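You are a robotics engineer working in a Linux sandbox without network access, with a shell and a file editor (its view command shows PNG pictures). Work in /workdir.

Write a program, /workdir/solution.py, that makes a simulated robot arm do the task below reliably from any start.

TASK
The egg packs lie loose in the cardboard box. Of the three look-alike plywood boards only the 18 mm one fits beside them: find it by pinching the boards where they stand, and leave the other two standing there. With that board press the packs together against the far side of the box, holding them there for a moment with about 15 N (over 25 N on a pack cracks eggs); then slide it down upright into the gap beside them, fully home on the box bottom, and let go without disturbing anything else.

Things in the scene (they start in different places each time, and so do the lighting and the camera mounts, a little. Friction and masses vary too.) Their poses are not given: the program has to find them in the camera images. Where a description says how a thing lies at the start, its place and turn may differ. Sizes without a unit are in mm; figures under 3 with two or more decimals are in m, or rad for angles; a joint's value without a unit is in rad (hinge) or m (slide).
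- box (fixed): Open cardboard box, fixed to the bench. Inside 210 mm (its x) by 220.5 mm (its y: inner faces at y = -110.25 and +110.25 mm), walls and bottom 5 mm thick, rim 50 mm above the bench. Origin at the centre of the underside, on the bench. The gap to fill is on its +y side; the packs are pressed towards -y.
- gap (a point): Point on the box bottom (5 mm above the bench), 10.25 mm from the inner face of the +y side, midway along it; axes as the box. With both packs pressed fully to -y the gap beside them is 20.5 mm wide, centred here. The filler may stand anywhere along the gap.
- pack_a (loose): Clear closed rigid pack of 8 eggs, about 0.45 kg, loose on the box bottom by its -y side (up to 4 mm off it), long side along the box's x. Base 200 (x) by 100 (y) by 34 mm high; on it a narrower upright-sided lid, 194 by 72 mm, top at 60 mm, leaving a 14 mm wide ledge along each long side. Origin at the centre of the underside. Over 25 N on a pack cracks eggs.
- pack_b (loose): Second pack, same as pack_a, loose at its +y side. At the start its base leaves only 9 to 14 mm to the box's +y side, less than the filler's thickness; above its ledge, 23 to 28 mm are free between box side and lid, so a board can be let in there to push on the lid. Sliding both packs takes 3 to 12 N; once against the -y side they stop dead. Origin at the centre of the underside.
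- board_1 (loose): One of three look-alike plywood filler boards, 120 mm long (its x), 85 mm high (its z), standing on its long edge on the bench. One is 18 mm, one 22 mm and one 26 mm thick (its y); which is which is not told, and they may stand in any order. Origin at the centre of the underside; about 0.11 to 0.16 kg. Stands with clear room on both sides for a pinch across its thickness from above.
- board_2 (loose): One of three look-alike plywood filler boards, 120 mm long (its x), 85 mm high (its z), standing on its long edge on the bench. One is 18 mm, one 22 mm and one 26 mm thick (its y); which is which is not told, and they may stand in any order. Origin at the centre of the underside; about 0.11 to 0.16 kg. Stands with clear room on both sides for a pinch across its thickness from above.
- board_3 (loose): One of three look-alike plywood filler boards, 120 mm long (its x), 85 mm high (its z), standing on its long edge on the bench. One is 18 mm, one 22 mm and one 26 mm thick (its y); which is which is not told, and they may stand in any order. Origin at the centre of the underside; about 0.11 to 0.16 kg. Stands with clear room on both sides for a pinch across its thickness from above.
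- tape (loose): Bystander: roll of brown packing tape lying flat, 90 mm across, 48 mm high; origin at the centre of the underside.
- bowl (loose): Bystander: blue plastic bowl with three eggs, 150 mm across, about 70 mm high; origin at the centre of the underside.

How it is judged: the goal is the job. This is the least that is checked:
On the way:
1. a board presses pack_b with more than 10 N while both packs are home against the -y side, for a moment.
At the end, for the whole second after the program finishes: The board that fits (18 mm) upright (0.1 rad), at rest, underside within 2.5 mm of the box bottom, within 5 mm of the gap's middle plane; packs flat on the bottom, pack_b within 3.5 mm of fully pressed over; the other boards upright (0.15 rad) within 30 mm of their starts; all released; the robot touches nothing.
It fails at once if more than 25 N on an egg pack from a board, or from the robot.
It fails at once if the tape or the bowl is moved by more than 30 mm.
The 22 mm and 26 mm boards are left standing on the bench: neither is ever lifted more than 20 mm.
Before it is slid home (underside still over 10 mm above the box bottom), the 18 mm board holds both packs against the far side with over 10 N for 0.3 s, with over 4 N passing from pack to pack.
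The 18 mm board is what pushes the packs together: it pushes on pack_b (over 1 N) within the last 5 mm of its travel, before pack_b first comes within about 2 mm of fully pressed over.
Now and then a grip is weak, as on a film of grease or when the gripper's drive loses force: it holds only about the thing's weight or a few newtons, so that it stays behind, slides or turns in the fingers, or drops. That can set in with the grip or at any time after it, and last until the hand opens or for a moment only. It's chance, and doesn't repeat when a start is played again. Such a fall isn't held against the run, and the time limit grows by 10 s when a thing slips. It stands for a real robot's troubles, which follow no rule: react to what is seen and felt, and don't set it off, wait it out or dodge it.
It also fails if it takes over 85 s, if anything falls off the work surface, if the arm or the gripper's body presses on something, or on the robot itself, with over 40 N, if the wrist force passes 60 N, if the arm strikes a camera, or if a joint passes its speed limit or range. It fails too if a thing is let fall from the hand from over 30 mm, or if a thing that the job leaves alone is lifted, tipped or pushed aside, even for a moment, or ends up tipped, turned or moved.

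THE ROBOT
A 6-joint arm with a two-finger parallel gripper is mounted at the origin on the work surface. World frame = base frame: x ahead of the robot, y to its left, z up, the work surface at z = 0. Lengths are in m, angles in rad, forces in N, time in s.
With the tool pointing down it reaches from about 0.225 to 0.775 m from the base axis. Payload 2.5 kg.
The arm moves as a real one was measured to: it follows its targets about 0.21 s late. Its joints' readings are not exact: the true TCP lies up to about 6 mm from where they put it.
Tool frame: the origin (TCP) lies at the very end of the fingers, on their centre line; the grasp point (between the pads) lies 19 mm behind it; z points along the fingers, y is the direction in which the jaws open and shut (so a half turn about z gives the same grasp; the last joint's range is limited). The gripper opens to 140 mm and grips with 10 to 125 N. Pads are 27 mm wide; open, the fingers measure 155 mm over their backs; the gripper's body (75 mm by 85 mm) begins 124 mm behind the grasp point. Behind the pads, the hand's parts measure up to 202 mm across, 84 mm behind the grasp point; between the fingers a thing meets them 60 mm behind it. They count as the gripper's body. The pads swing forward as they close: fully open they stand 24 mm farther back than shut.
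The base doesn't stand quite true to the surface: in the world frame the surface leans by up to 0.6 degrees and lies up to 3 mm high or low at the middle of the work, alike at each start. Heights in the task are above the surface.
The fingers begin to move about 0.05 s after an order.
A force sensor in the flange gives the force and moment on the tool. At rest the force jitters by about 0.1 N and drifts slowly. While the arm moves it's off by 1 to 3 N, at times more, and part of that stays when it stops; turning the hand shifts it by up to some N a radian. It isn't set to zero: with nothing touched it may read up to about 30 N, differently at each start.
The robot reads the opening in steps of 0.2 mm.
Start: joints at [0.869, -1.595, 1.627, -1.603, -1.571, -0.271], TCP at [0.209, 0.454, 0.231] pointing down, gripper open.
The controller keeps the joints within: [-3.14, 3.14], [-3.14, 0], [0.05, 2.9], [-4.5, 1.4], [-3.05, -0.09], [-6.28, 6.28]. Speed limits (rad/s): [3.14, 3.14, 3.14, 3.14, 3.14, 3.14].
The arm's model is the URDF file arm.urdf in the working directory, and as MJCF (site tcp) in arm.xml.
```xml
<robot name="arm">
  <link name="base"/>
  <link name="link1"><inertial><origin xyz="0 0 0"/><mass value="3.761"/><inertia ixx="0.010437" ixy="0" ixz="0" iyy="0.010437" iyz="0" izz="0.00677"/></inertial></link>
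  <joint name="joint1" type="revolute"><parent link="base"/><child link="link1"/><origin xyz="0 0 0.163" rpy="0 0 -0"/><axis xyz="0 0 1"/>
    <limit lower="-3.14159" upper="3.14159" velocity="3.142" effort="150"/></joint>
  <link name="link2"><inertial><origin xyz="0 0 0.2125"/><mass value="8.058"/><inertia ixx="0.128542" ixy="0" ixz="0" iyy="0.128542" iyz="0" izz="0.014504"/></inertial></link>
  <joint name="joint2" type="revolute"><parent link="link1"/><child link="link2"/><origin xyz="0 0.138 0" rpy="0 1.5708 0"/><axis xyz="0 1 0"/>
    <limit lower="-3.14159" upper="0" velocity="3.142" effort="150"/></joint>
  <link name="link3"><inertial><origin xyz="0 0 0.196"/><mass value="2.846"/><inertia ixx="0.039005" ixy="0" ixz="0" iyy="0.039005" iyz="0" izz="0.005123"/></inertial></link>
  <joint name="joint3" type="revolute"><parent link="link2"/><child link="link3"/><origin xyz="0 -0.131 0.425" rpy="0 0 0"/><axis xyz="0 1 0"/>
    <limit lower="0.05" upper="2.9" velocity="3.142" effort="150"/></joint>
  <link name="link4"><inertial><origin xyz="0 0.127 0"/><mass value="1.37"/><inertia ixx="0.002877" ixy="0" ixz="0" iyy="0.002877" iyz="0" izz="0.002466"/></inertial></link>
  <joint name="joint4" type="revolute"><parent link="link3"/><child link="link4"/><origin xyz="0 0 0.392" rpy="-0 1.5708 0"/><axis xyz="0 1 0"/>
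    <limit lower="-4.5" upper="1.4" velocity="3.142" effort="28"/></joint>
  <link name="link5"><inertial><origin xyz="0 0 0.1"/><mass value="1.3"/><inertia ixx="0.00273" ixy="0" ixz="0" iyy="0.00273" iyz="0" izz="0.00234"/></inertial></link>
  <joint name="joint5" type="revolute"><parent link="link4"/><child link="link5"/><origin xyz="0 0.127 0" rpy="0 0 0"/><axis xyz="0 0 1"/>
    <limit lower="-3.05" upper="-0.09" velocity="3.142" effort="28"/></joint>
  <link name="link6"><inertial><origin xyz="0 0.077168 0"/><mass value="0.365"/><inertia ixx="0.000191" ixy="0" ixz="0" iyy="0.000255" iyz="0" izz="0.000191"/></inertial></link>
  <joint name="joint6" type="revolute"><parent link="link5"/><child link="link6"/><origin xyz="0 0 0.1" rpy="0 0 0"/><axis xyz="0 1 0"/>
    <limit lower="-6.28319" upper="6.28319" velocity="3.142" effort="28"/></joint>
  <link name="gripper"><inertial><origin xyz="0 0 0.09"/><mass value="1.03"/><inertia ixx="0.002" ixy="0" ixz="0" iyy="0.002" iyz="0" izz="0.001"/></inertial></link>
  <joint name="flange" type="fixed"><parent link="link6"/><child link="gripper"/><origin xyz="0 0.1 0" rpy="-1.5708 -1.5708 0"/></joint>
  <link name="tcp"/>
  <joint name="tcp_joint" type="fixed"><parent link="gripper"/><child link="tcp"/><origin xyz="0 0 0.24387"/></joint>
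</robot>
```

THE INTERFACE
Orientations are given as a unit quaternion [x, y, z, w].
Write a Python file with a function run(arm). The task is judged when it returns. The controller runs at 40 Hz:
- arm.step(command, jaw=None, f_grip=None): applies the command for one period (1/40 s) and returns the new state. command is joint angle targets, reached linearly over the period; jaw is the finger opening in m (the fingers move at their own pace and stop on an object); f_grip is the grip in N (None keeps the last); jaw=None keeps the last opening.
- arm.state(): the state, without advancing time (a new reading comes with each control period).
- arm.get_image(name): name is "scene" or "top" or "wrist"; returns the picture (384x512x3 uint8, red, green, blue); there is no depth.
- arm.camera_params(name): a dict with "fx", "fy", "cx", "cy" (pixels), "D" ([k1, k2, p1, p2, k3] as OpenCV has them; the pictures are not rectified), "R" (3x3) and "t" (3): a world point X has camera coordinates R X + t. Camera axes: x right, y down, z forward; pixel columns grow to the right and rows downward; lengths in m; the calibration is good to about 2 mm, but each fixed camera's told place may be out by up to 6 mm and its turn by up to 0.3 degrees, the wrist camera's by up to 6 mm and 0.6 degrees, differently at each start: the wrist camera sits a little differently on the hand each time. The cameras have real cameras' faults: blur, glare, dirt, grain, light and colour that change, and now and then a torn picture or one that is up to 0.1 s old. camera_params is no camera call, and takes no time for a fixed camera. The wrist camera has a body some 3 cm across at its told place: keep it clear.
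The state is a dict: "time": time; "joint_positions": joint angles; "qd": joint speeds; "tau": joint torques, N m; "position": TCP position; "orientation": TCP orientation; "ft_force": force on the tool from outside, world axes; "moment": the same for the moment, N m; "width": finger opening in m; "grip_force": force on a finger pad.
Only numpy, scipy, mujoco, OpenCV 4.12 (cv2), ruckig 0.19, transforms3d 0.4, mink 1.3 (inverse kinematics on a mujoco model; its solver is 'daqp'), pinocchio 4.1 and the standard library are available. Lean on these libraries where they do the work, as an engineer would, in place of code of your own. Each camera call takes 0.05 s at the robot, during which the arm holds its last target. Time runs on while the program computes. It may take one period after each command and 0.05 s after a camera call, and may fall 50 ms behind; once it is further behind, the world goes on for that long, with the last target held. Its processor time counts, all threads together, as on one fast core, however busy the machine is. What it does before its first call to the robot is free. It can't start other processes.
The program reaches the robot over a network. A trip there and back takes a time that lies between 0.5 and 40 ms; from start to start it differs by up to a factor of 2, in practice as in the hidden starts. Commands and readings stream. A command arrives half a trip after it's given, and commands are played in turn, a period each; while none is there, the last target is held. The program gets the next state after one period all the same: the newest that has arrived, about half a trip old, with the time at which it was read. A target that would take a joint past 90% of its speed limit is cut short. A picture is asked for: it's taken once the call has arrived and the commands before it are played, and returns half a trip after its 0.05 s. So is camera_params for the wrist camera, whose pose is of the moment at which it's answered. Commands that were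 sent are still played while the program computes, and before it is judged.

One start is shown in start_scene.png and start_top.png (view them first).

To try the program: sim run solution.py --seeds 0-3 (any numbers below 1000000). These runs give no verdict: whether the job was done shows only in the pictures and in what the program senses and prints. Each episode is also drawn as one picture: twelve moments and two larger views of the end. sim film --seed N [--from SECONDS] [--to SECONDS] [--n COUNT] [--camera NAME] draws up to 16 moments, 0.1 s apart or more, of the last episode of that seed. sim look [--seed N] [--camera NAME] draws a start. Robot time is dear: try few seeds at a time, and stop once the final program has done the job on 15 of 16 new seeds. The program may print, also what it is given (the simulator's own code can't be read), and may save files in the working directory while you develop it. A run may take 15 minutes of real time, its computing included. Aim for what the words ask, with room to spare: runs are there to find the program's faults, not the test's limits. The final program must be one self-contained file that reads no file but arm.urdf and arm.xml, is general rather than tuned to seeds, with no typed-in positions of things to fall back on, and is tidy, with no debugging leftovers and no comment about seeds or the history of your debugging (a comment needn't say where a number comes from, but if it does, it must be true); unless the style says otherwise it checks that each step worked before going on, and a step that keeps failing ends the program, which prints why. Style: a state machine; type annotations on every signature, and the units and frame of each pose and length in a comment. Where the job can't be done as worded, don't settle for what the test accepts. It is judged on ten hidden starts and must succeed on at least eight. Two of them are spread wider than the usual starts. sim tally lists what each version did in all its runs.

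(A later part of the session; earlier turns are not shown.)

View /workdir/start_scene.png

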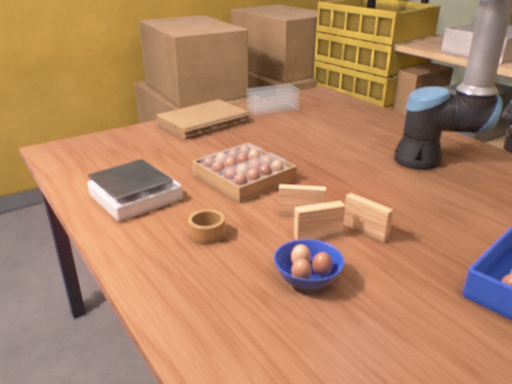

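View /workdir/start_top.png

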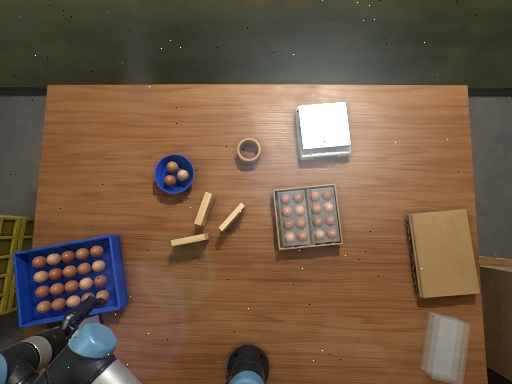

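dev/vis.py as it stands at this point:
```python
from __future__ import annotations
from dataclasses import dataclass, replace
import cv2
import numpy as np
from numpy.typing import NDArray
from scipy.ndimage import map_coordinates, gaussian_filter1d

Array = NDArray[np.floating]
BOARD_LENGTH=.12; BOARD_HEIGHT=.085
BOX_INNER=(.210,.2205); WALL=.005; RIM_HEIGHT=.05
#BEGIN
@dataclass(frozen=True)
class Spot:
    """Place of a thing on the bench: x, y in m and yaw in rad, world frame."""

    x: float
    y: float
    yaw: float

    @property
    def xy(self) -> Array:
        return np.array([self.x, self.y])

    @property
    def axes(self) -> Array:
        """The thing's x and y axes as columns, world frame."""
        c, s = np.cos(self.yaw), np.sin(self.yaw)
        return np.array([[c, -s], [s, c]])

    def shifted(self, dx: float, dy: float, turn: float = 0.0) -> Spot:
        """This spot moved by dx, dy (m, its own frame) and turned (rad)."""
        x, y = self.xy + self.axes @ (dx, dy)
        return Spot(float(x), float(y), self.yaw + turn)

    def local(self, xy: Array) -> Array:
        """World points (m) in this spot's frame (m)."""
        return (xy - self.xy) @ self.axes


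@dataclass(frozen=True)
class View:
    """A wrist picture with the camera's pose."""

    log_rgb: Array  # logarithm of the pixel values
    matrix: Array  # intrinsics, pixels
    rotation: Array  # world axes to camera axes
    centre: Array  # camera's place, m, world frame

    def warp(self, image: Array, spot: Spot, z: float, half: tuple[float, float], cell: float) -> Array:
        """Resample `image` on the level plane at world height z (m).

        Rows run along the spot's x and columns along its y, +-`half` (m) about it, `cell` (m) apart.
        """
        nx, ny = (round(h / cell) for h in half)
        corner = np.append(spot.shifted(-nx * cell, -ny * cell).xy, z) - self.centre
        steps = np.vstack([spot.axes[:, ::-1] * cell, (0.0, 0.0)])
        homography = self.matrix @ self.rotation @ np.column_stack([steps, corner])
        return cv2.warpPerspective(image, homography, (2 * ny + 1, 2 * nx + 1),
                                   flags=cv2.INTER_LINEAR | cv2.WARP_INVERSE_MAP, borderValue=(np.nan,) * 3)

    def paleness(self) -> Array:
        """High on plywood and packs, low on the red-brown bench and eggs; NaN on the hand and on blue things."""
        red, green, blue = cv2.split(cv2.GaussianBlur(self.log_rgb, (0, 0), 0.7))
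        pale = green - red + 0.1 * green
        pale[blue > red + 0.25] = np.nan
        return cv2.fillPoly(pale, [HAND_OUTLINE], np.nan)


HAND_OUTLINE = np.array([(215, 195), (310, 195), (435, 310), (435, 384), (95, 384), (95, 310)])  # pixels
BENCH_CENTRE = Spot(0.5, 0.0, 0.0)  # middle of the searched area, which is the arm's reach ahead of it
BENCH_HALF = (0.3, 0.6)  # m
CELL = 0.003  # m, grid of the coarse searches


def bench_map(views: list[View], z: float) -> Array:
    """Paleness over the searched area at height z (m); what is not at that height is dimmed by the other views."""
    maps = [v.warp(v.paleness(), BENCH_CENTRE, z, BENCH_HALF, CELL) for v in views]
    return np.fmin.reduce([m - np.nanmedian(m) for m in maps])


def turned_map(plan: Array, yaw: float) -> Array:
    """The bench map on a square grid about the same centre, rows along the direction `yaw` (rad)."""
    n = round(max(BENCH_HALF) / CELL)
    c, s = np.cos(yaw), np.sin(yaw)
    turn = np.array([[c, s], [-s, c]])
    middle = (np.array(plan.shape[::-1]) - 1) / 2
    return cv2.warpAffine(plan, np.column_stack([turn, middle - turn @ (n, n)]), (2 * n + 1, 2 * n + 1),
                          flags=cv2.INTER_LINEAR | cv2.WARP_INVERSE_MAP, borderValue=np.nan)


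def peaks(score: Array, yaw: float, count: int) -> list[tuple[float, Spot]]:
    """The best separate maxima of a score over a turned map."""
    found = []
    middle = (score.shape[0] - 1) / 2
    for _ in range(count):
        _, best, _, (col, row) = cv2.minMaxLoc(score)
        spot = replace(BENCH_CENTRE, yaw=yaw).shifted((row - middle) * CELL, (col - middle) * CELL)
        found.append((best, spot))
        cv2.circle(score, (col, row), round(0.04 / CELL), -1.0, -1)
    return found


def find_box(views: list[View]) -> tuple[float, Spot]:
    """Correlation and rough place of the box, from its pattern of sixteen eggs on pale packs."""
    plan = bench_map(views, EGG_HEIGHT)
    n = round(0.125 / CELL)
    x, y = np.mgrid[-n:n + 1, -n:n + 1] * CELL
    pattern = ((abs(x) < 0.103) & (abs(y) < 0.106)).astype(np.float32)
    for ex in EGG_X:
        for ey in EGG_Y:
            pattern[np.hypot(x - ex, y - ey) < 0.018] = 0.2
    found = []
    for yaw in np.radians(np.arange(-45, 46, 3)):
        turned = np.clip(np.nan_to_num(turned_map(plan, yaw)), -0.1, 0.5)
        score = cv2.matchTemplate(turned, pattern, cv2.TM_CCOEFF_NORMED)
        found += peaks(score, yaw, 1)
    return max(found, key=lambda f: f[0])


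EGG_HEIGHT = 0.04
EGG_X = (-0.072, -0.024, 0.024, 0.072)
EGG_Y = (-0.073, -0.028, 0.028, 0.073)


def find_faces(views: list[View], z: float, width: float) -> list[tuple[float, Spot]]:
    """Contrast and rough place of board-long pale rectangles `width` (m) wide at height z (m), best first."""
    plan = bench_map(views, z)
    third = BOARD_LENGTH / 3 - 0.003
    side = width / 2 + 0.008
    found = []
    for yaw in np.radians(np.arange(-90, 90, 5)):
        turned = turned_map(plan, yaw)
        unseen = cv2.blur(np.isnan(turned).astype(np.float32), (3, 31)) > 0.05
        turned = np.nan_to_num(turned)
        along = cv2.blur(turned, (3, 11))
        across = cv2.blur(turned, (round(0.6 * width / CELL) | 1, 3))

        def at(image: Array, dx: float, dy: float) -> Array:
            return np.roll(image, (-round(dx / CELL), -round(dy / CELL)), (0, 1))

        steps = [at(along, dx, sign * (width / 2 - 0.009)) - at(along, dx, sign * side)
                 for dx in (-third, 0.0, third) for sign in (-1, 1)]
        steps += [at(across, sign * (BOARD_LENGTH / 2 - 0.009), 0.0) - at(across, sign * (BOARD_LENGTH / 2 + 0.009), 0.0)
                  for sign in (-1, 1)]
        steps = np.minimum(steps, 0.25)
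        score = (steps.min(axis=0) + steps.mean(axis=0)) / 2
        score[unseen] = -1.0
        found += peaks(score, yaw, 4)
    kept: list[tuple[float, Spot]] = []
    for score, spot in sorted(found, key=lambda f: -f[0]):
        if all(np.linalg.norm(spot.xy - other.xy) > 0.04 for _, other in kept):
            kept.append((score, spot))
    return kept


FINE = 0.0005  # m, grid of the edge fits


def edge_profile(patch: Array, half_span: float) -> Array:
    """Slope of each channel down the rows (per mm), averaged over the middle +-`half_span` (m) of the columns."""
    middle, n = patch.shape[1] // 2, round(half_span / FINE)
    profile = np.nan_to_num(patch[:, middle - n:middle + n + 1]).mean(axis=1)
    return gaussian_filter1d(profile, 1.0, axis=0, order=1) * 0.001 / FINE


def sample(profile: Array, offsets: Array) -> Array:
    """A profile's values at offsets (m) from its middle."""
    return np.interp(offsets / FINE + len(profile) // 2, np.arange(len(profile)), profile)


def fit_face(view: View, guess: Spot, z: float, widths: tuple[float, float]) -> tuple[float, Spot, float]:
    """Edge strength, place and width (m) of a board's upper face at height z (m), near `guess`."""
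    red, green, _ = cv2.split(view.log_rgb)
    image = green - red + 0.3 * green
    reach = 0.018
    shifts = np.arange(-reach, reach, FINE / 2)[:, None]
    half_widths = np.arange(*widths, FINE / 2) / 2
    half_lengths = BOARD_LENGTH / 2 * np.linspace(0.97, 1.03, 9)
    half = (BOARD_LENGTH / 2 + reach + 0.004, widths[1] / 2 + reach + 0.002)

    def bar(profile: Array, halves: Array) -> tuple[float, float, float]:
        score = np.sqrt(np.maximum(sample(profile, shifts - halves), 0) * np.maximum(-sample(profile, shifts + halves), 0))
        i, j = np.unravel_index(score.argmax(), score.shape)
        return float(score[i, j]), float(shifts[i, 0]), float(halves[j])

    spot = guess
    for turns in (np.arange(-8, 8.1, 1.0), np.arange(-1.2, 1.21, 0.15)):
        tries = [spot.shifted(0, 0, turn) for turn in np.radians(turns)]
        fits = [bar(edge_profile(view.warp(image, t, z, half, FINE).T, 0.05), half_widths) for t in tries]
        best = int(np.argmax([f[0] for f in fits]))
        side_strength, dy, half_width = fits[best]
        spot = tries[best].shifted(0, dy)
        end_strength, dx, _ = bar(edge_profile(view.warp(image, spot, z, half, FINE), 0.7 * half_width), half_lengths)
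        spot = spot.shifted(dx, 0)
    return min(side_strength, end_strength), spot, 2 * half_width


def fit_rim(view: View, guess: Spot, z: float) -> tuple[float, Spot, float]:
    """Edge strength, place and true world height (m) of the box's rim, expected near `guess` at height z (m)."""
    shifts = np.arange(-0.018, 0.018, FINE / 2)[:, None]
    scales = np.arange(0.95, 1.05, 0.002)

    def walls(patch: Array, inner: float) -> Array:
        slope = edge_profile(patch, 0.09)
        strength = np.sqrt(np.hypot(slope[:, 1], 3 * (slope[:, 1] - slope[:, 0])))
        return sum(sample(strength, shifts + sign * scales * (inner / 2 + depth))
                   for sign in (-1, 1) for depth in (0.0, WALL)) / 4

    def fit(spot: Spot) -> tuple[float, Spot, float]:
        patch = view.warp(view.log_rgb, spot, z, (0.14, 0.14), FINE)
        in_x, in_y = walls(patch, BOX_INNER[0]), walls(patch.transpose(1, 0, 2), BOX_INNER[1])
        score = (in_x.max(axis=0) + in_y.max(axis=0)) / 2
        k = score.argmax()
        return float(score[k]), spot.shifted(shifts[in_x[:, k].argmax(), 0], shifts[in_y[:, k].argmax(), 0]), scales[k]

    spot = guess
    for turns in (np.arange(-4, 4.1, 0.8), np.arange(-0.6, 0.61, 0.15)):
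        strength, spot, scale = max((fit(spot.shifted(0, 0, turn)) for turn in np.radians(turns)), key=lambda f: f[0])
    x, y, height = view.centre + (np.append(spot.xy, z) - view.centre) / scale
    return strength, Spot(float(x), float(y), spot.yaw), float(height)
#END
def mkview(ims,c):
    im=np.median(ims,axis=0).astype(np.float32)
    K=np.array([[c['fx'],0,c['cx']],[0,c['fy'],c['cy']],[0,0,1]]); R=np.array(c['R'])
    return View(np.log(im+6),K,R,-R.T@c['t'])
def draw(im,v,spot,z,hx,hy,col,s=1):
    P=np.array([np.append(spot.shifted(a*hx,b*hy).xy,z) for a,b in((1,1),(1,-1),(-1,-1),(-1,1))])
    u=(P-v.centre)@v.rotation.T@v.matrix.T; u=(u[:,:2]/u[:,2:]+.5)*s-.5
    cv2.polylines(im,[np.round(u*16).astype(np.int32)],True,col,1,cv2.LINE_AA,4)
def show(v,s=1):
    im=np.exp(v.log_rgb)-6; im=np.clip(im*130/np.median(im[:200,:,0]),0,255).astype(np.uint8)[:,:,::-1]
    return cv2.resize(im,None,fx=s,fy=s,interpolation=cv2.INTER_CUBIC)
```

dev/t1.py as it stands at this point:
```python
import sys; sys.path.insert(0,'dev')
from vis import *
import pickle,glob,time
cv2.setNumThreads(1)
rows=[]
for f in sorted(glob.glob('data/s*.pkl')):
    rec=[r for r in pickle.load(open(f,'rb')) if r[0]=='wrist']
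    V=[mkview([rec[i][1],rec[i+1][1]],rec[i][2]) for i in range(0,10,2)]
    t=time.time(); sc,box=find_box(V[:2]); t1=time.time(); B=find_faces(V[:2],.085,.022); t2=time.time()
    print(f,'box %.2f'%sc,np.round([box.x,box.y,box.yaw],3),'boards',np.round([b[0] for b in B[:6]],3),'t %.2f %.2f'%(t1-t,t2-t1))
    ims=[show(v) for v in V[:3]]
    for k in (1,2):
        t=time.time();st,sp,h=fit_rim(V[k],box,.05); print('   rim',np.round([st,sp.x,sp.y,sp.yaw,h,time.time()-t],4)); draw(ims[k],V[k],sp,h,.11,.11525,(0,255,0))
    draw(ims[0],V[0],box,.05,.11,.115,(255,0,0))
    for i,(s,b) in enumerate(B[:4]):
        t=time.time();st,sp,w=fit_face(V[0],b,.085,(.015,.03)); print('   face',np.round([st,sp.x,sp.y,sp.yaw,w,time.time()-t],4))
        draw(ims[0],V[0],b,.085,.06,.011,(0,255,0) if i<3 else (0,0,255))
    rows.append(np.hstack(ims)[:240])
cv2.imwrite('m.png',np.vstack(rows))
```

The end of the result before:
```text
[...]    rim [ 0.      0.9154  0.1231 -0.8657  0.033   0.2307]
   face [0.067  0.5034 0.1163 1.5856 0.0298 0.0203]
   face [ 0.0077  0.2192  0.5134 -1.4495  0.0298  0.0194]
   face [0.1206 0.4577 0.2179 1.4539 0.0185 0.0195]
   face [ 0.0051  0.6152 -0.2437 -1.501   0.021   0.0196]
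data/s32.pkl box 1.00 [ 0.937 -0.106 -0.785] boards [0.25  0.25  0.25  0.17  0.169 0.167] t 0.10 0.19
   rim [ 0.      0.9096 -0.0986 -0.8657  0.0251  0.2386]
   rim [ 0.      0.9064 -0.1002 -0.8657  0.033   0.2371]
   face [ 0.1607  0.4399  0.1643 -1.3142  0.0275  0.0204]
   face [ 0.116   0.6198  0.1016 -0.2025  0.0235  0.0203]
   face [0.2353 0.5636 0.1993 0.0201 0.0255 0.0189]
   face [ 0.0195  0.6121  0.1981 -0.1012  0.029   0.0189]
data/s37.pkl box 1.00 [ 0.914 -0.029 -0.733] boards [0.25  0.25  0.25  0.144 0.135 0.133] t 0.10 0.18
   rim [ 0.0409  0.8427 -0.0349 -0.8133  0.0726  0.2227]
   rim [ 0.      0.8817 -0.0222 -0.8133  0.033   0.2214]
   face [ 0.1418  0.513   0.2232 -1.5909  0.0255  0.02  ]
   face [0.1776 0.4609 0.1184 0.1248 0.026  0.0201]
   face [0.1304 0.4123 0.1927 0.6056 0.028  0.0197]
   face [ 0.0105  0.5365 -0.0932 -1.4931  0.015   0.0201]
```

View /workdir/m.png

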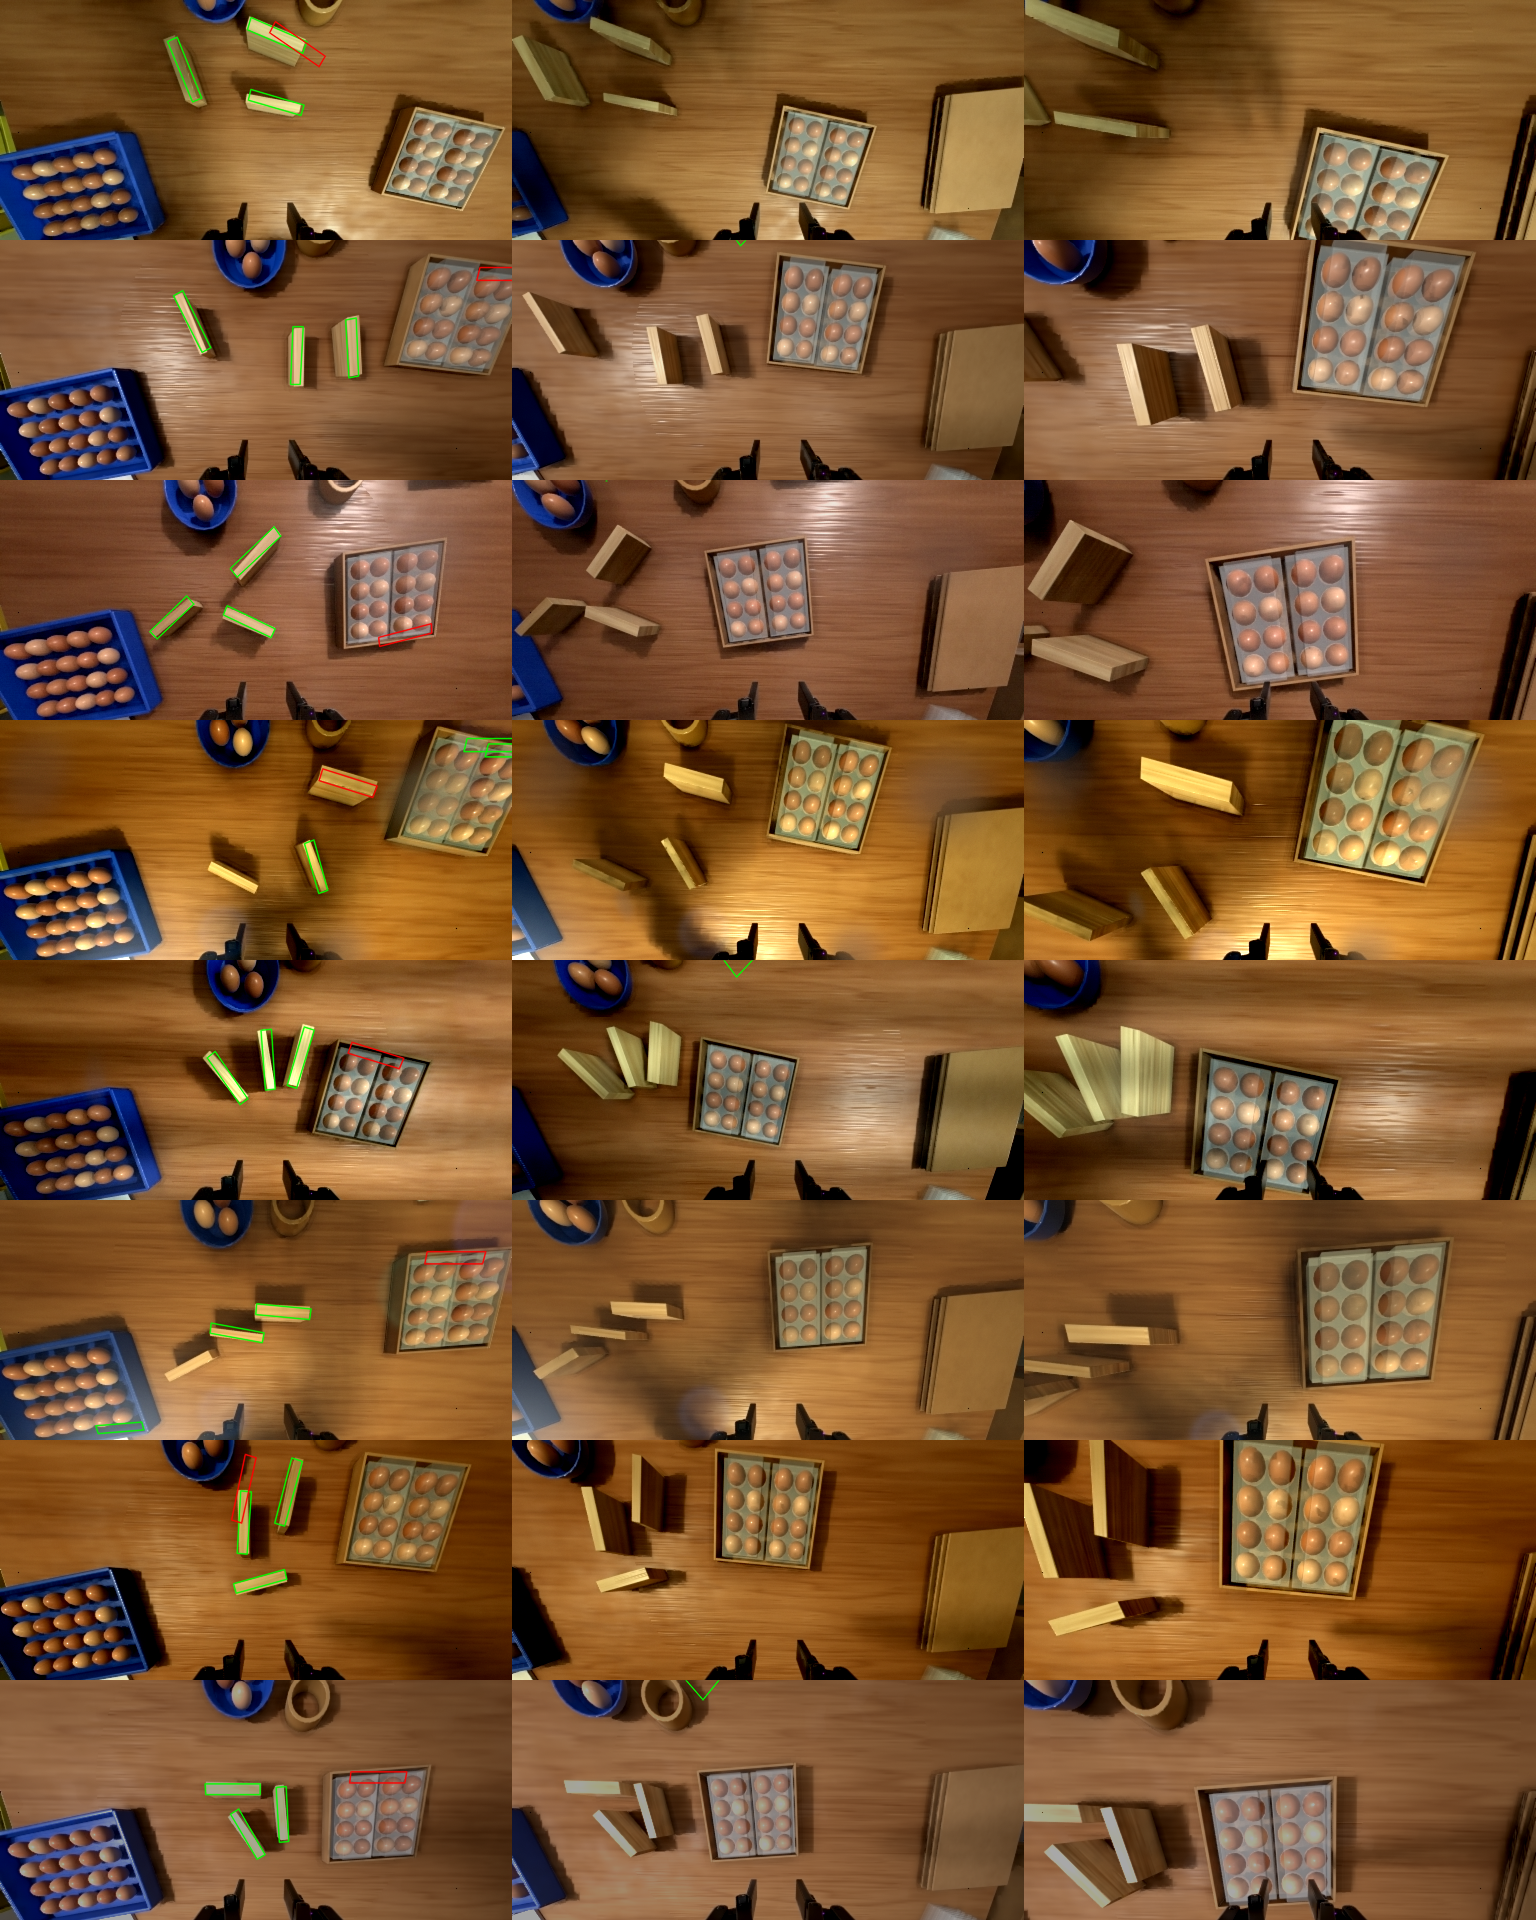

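```bash
cd /workdir; python - <<'E'
s=open('dev/vis.py').read()
s=s.replace('''        score = cv2.matchTemplate(turned, pattern, cv2.TM_CCOEFF_NORMED)
        found += peaks(score, yaw, 1)''','''        variance = cv2.blur(turned ** 2, pattern.shape) - cv2.blur(turned, pattern.shape) ** 2
        found += peaks(cv2.filter2D(turned, -1, pattern) / np.sqrt(variance + 0.03 ** 2), yaw, 1)''')
s=s.replace('''    found = []
    for yaw in np.radians(np.arange(-45''','''    pattern = (pattern - pattern.mean()) / (pattern.std() * pattern.size)
    found = []
    for yaw in np.radians(np.arange(-45''')
open('dev/vis.py','w').write(s)
s=open('dev/t1.py').read()
s=s.replace("t2=time.time()","t2=time.time(); B=[b for b in B if np.abs(box.local(b[1].xy)).max()>.125]").replace("B[:4]","B[:7]")
open('dev/t1.py','w').write(s)
E
python dev/t1.py
```

View /workdir/m.png

```text
data/s11.pkl box 0.72 [ 0.395 -0.294 -0.209] boards [0.25  0.25  0.201 0.195 0.124 0.116] t 0.45 0.24
   rim [ 0.5544  0.3982 -0.2938 -0.2007  0.0384  0.1742]
   rim [ 0.5509  0.3969 -0.2918 -0.2068  0.0434  0.1835]
   face [0.0969 0.6532 0.1337 1.2418 0.023  0.0208]
   face [0.1198 0.5192 0.1375 1.4015 0.0298 0.0188]
   face [0.0684 0.5893 0.3318 0.2941 0.026  0.0199]
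   face [0.0026 0.6288 0.0673 1.2078 0.0225 0.0198]
   face [ 0.      0.3439 -0.5982 -0.4224  0.015   0.0186]
   face [ 0.0326  0.3873 -0.1545 -0.2094  0.016   0.0195]
   face [ 0.0449  0.459  -0.1697 -0.2094  0.0155  0.0195]
data/s13.pkl box 0.69 [ 0.584 -0.295 -0.105] boards [0.214 0.207 0.198 0.09  0.084 0.083] t 0.43 0.20
   rim [ 0.5431  0.583  -0.2953 -0.1073  0.0433  0.1684]
   rim [ 0.6737  0.5859 -0.2926 -0.1134  0.05    0.1687]
   face [0.1115 0.4937 0.0781 0.0401 0.023  0.019 ]
   face [ 0.1084  0.5169 -0.0419  0.1868  0.027   0.0195]
   face [0.1113 0.5605 0.3112 0.3718 0.018  0.019 ]
   face [0.0083 0.3995 0.3958 0.0218 0.029  0.0184]
   face [0.     0.4491 0.3992 0.5201 0.015  0.0187]
   face [0.0044 0.3698 0.3867 0.4573 0.0298 0.0189]
   face [ 0.0016  0.4928  0.3812 -0.1379  0.0245  0.0181]
data/s14.pkl box 0.69 [ 0.501 -0.154  0.105] boards [0.25  0.25  0.213 0.132 0.127 0.117] t 0.40 0.18
   rim [ 0.5571  0.5023 -0.1486  0.1326  0.0433  0.1815]
   rim [ 0.6963  0.5005 -0.1478  0.13    0.0454  0.191 ]
   face [ 0.1312  0.581   0.1726 -0.7906  0.023   0.0203]
   face [0.1081 0.4397 0.1901 1.1842 0.0275 0.0199]
   face [ 0.0512  0.4501  0.3668 -0.9329  0.0185  0.019 ]
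   face [ 0.0055  0.4764  0.327  -1.0612  0.016   0.0201]
   face [ 0.0076  0.4314  0.1608 -1.7314  0.022   0.0206]
   face [0.0054 0.4575 0.2299 1.1205 0.0275 0.0196]
   face [0.0078 0.4664 0.2752 1.3683 0.028  0.0188]
data/s18.pkl box 0.68 [ 0.592 -0.3   -0.157] boards [0.25  0.183 0.148 0.094 0.092 0.087] t 0.42 0.19
   rim [ 0.5096  0.599  -0.2963 -0.1824  0.0452  0.1847]
   rim [ 0.6241  0.5957 -0.2947 -0.1824  0.05    0.2015]
   face [0.1537 0.4321 0.0365 0.4468 0.019  0.0207]
   face [ 0.1059  0.6066 -0.0166  1.3265  0.0275  0.0196]
   face [0.0953 0.4099 0.2254 1.0917 0.0298 0.0202]
   face [0.0227 0.5083 0.0527 0.0035 0.0175 0.0191]
   face [ 0.      0.3394 -0.6055 -0.3351  0.015   0.0177]
   face [0.0057 0.6263 0.0472 1.1205 0.0285 0.0196]
   face [ 0.0039  0.2226  0.4665 -1.1833  0.0185  0.0195]
data/s19.pkl box 0.75 [ 0.45  -0.106 -0.209] boards [0.25  0.25  0.25  0.153 0.147 0.141] t 0.44 0.21
   rim [ 0.6167  0.4546 -0.1013 -0.1929  0.0403  0.2007]
   rim [ 0.6455  0.4503 -0.0998 -0.1902  0.0441  0.2024]
   face [ 0.135   0.5378  0.0776 -0.2199  0.026   0.0241]
   face [0.1354 0.5287 0.1526 0.1868 0.024  0.0232]
   face [0.1418 0.4954 0.2407 0.7051 0.0265 0.0225]
   face [ 0.0269  0.5044  0.0048 -0.1963  0.018   0.021 ]
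   face [ 0.0432  0.5843  0.1114 -1.4696  0.019   0.0209]
   face [ 0.0233  0.4738  0.1276 -1.1397  0.02    0.0205]
   face [0.0125 0.4785 0.2196 1.0961 0.0265 0.0191]
data/s26.pkl box 0.73 [ 0.536 -0.29   0.052] boards [0.25  0.187 0.164 0.146 0.139 0.125] t 0.41 0.21
   rim [ 0.507   0.5407 -0.2866  0.0689  0.0413  0.1753]
   rim [ 0.5732  0.5391 -0.2864  0.0689  0.0454  0.1661]
   face [0.067  0.5034 0.1163 1.5856 0.0298 0.0192]
   face [ 0.0077  0.2192  0.5134 -1.4495  0.0298  0.018 ]
   face [0.1206 0.4577 0.2179 1.4539 0.0185 0.0189]
   face [ 0.0041  0.218   0.4883 -1.3334  0.0285  0.0192]
   face [0.0102 0.2674 0.4723 0.2025 0.0265 0.0183]
   face [0.0032 0.2744 0.5368 0.1405 0.0265 0.0192]
   face [ 0.0719  0.3861  0.3339 -1.1022  0.024   0.0187]
data/s32.pkl box 0.69 [ 0.591 -0.169 -0.105] boards [0.25  0.25  0.25  0.17  0.167 0.142] t 0.42 0.20
   rim [ 0.6261  0.592  -0.1613 -0.0908  0.0556  0.1896]
   rim [ 0.7644  0.5954 -0.169  -0.0934  0.0337  0.1918]
   face [ 0.1607  0.4399  0.1643 -1.3142  0.0275  0.0208]
   face [ 0.116   0.6198  0.1016 -0.2025  0.0235  0.0206]
   face [0.2353 0.5636 0.1993 0.0201 0.0255 0.0203]
   face [ 0.0195  0.6121  0.1981 -0.1012  0.029   0.0203]
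   face [ 0.0174  0.2852  0.4741 -0.1405  0.024   0.0214]
   face [0.0528 0.4112 0.4947 0.473  0.0295 0.0207]
   face [ 0.0129  0.6335  0.0383 -0.2243  0.028   0.0199]
data/s37.pkl box 0.66 [ 0.456 -0.131  0.052] boards [0.25  0.25  0.25  0.115 0.097 0.09 ] t 0.47 0.20
   rim [ 0.5067  0.4588 -0.1314  0.0742  0.0251  0.1898]
   rim [ 0.4996  0.4508 -0.1208  0.0716  0.0461  0.1897]
   face [ 0.1418  0.513   0.2232 -1.5909  0.0255  0.0209]
   face [0.1776 0.4609 0.1184 0.1248 0.026  0.0198]
   face [0.1304 0.4123 0.1927 0.6056 0.028  0.0196]
   face [0.0243 0.4807 0.1498 0.8229 0.0298 0.0203]
   face [0.008  0.3909 0.3921 0.2496 0.027  0.0193]
   face [ 0.0068  0.517   0.1756 -1.3823  0.0235  0.0197]
   face [ 0.0097  0.404   0.0024 -0.1431  0.0245  0.0195]
```

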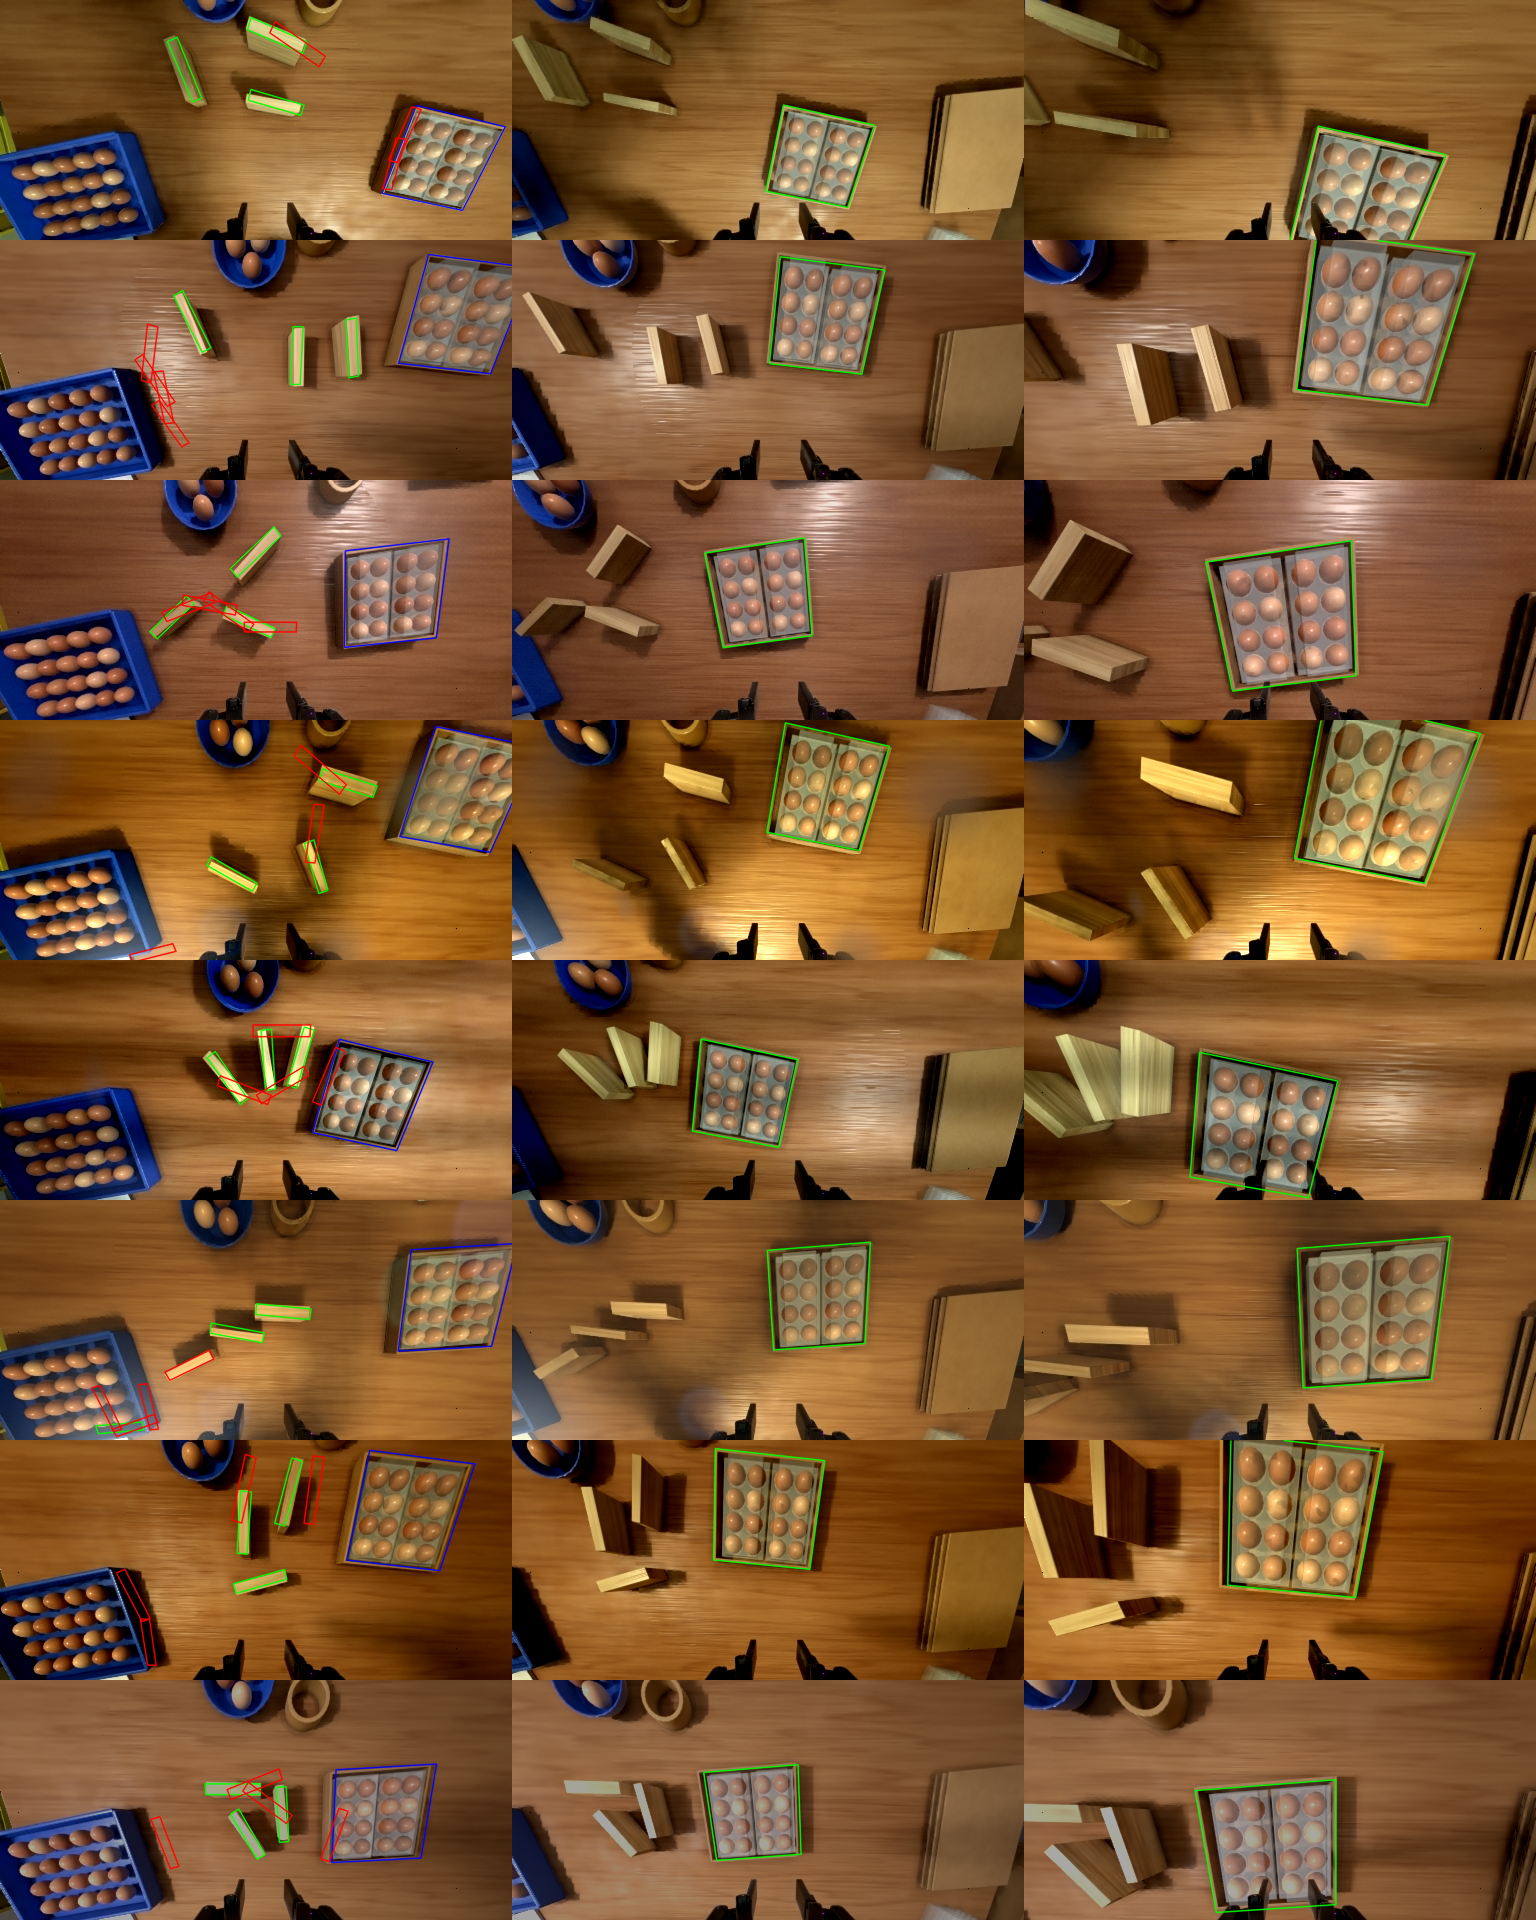

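```bash
cd /workdir; cat > dev/t2.py <<'E'
import sys; sys.path.insert(0,'dev')
from vis import *
import pickle,glob,time
P=[]
for f in sorted(glob.glob('data/s*.pkl')):
    rec=[r for r in pickle.load(open(f,'rb')) if r[0]=='wrist']
    V=[mkview([rec[i][1],rec[i+1][1]],rec[i][2]) for i in range(0,10,2)]
    sc,box=find_box(V[:2]); st,sp,h=fit_rim(V[2],box,.05)
    p=V[2].warp(show(V[2]).astype(np.float32),sp,h,(.13,.13),.0005); p=np.nan_to_num(p).astype(np.uint8)
    for a in (105,110):
        for s in(-1,1): p[260+s*a*2,250:270]=(0,255,0)
    for a in (110.25,115.25):
        for s in(-1,1): p[250:270,round(260+s*a*2)]=(0,255,0)
    P.append(p)
cv2.imwrite('m.png',np.vstack([np.hstack(P[:4]),np.hstack(P[4:])]))
E
python dev/t2.py
```

View /workdir/m.png

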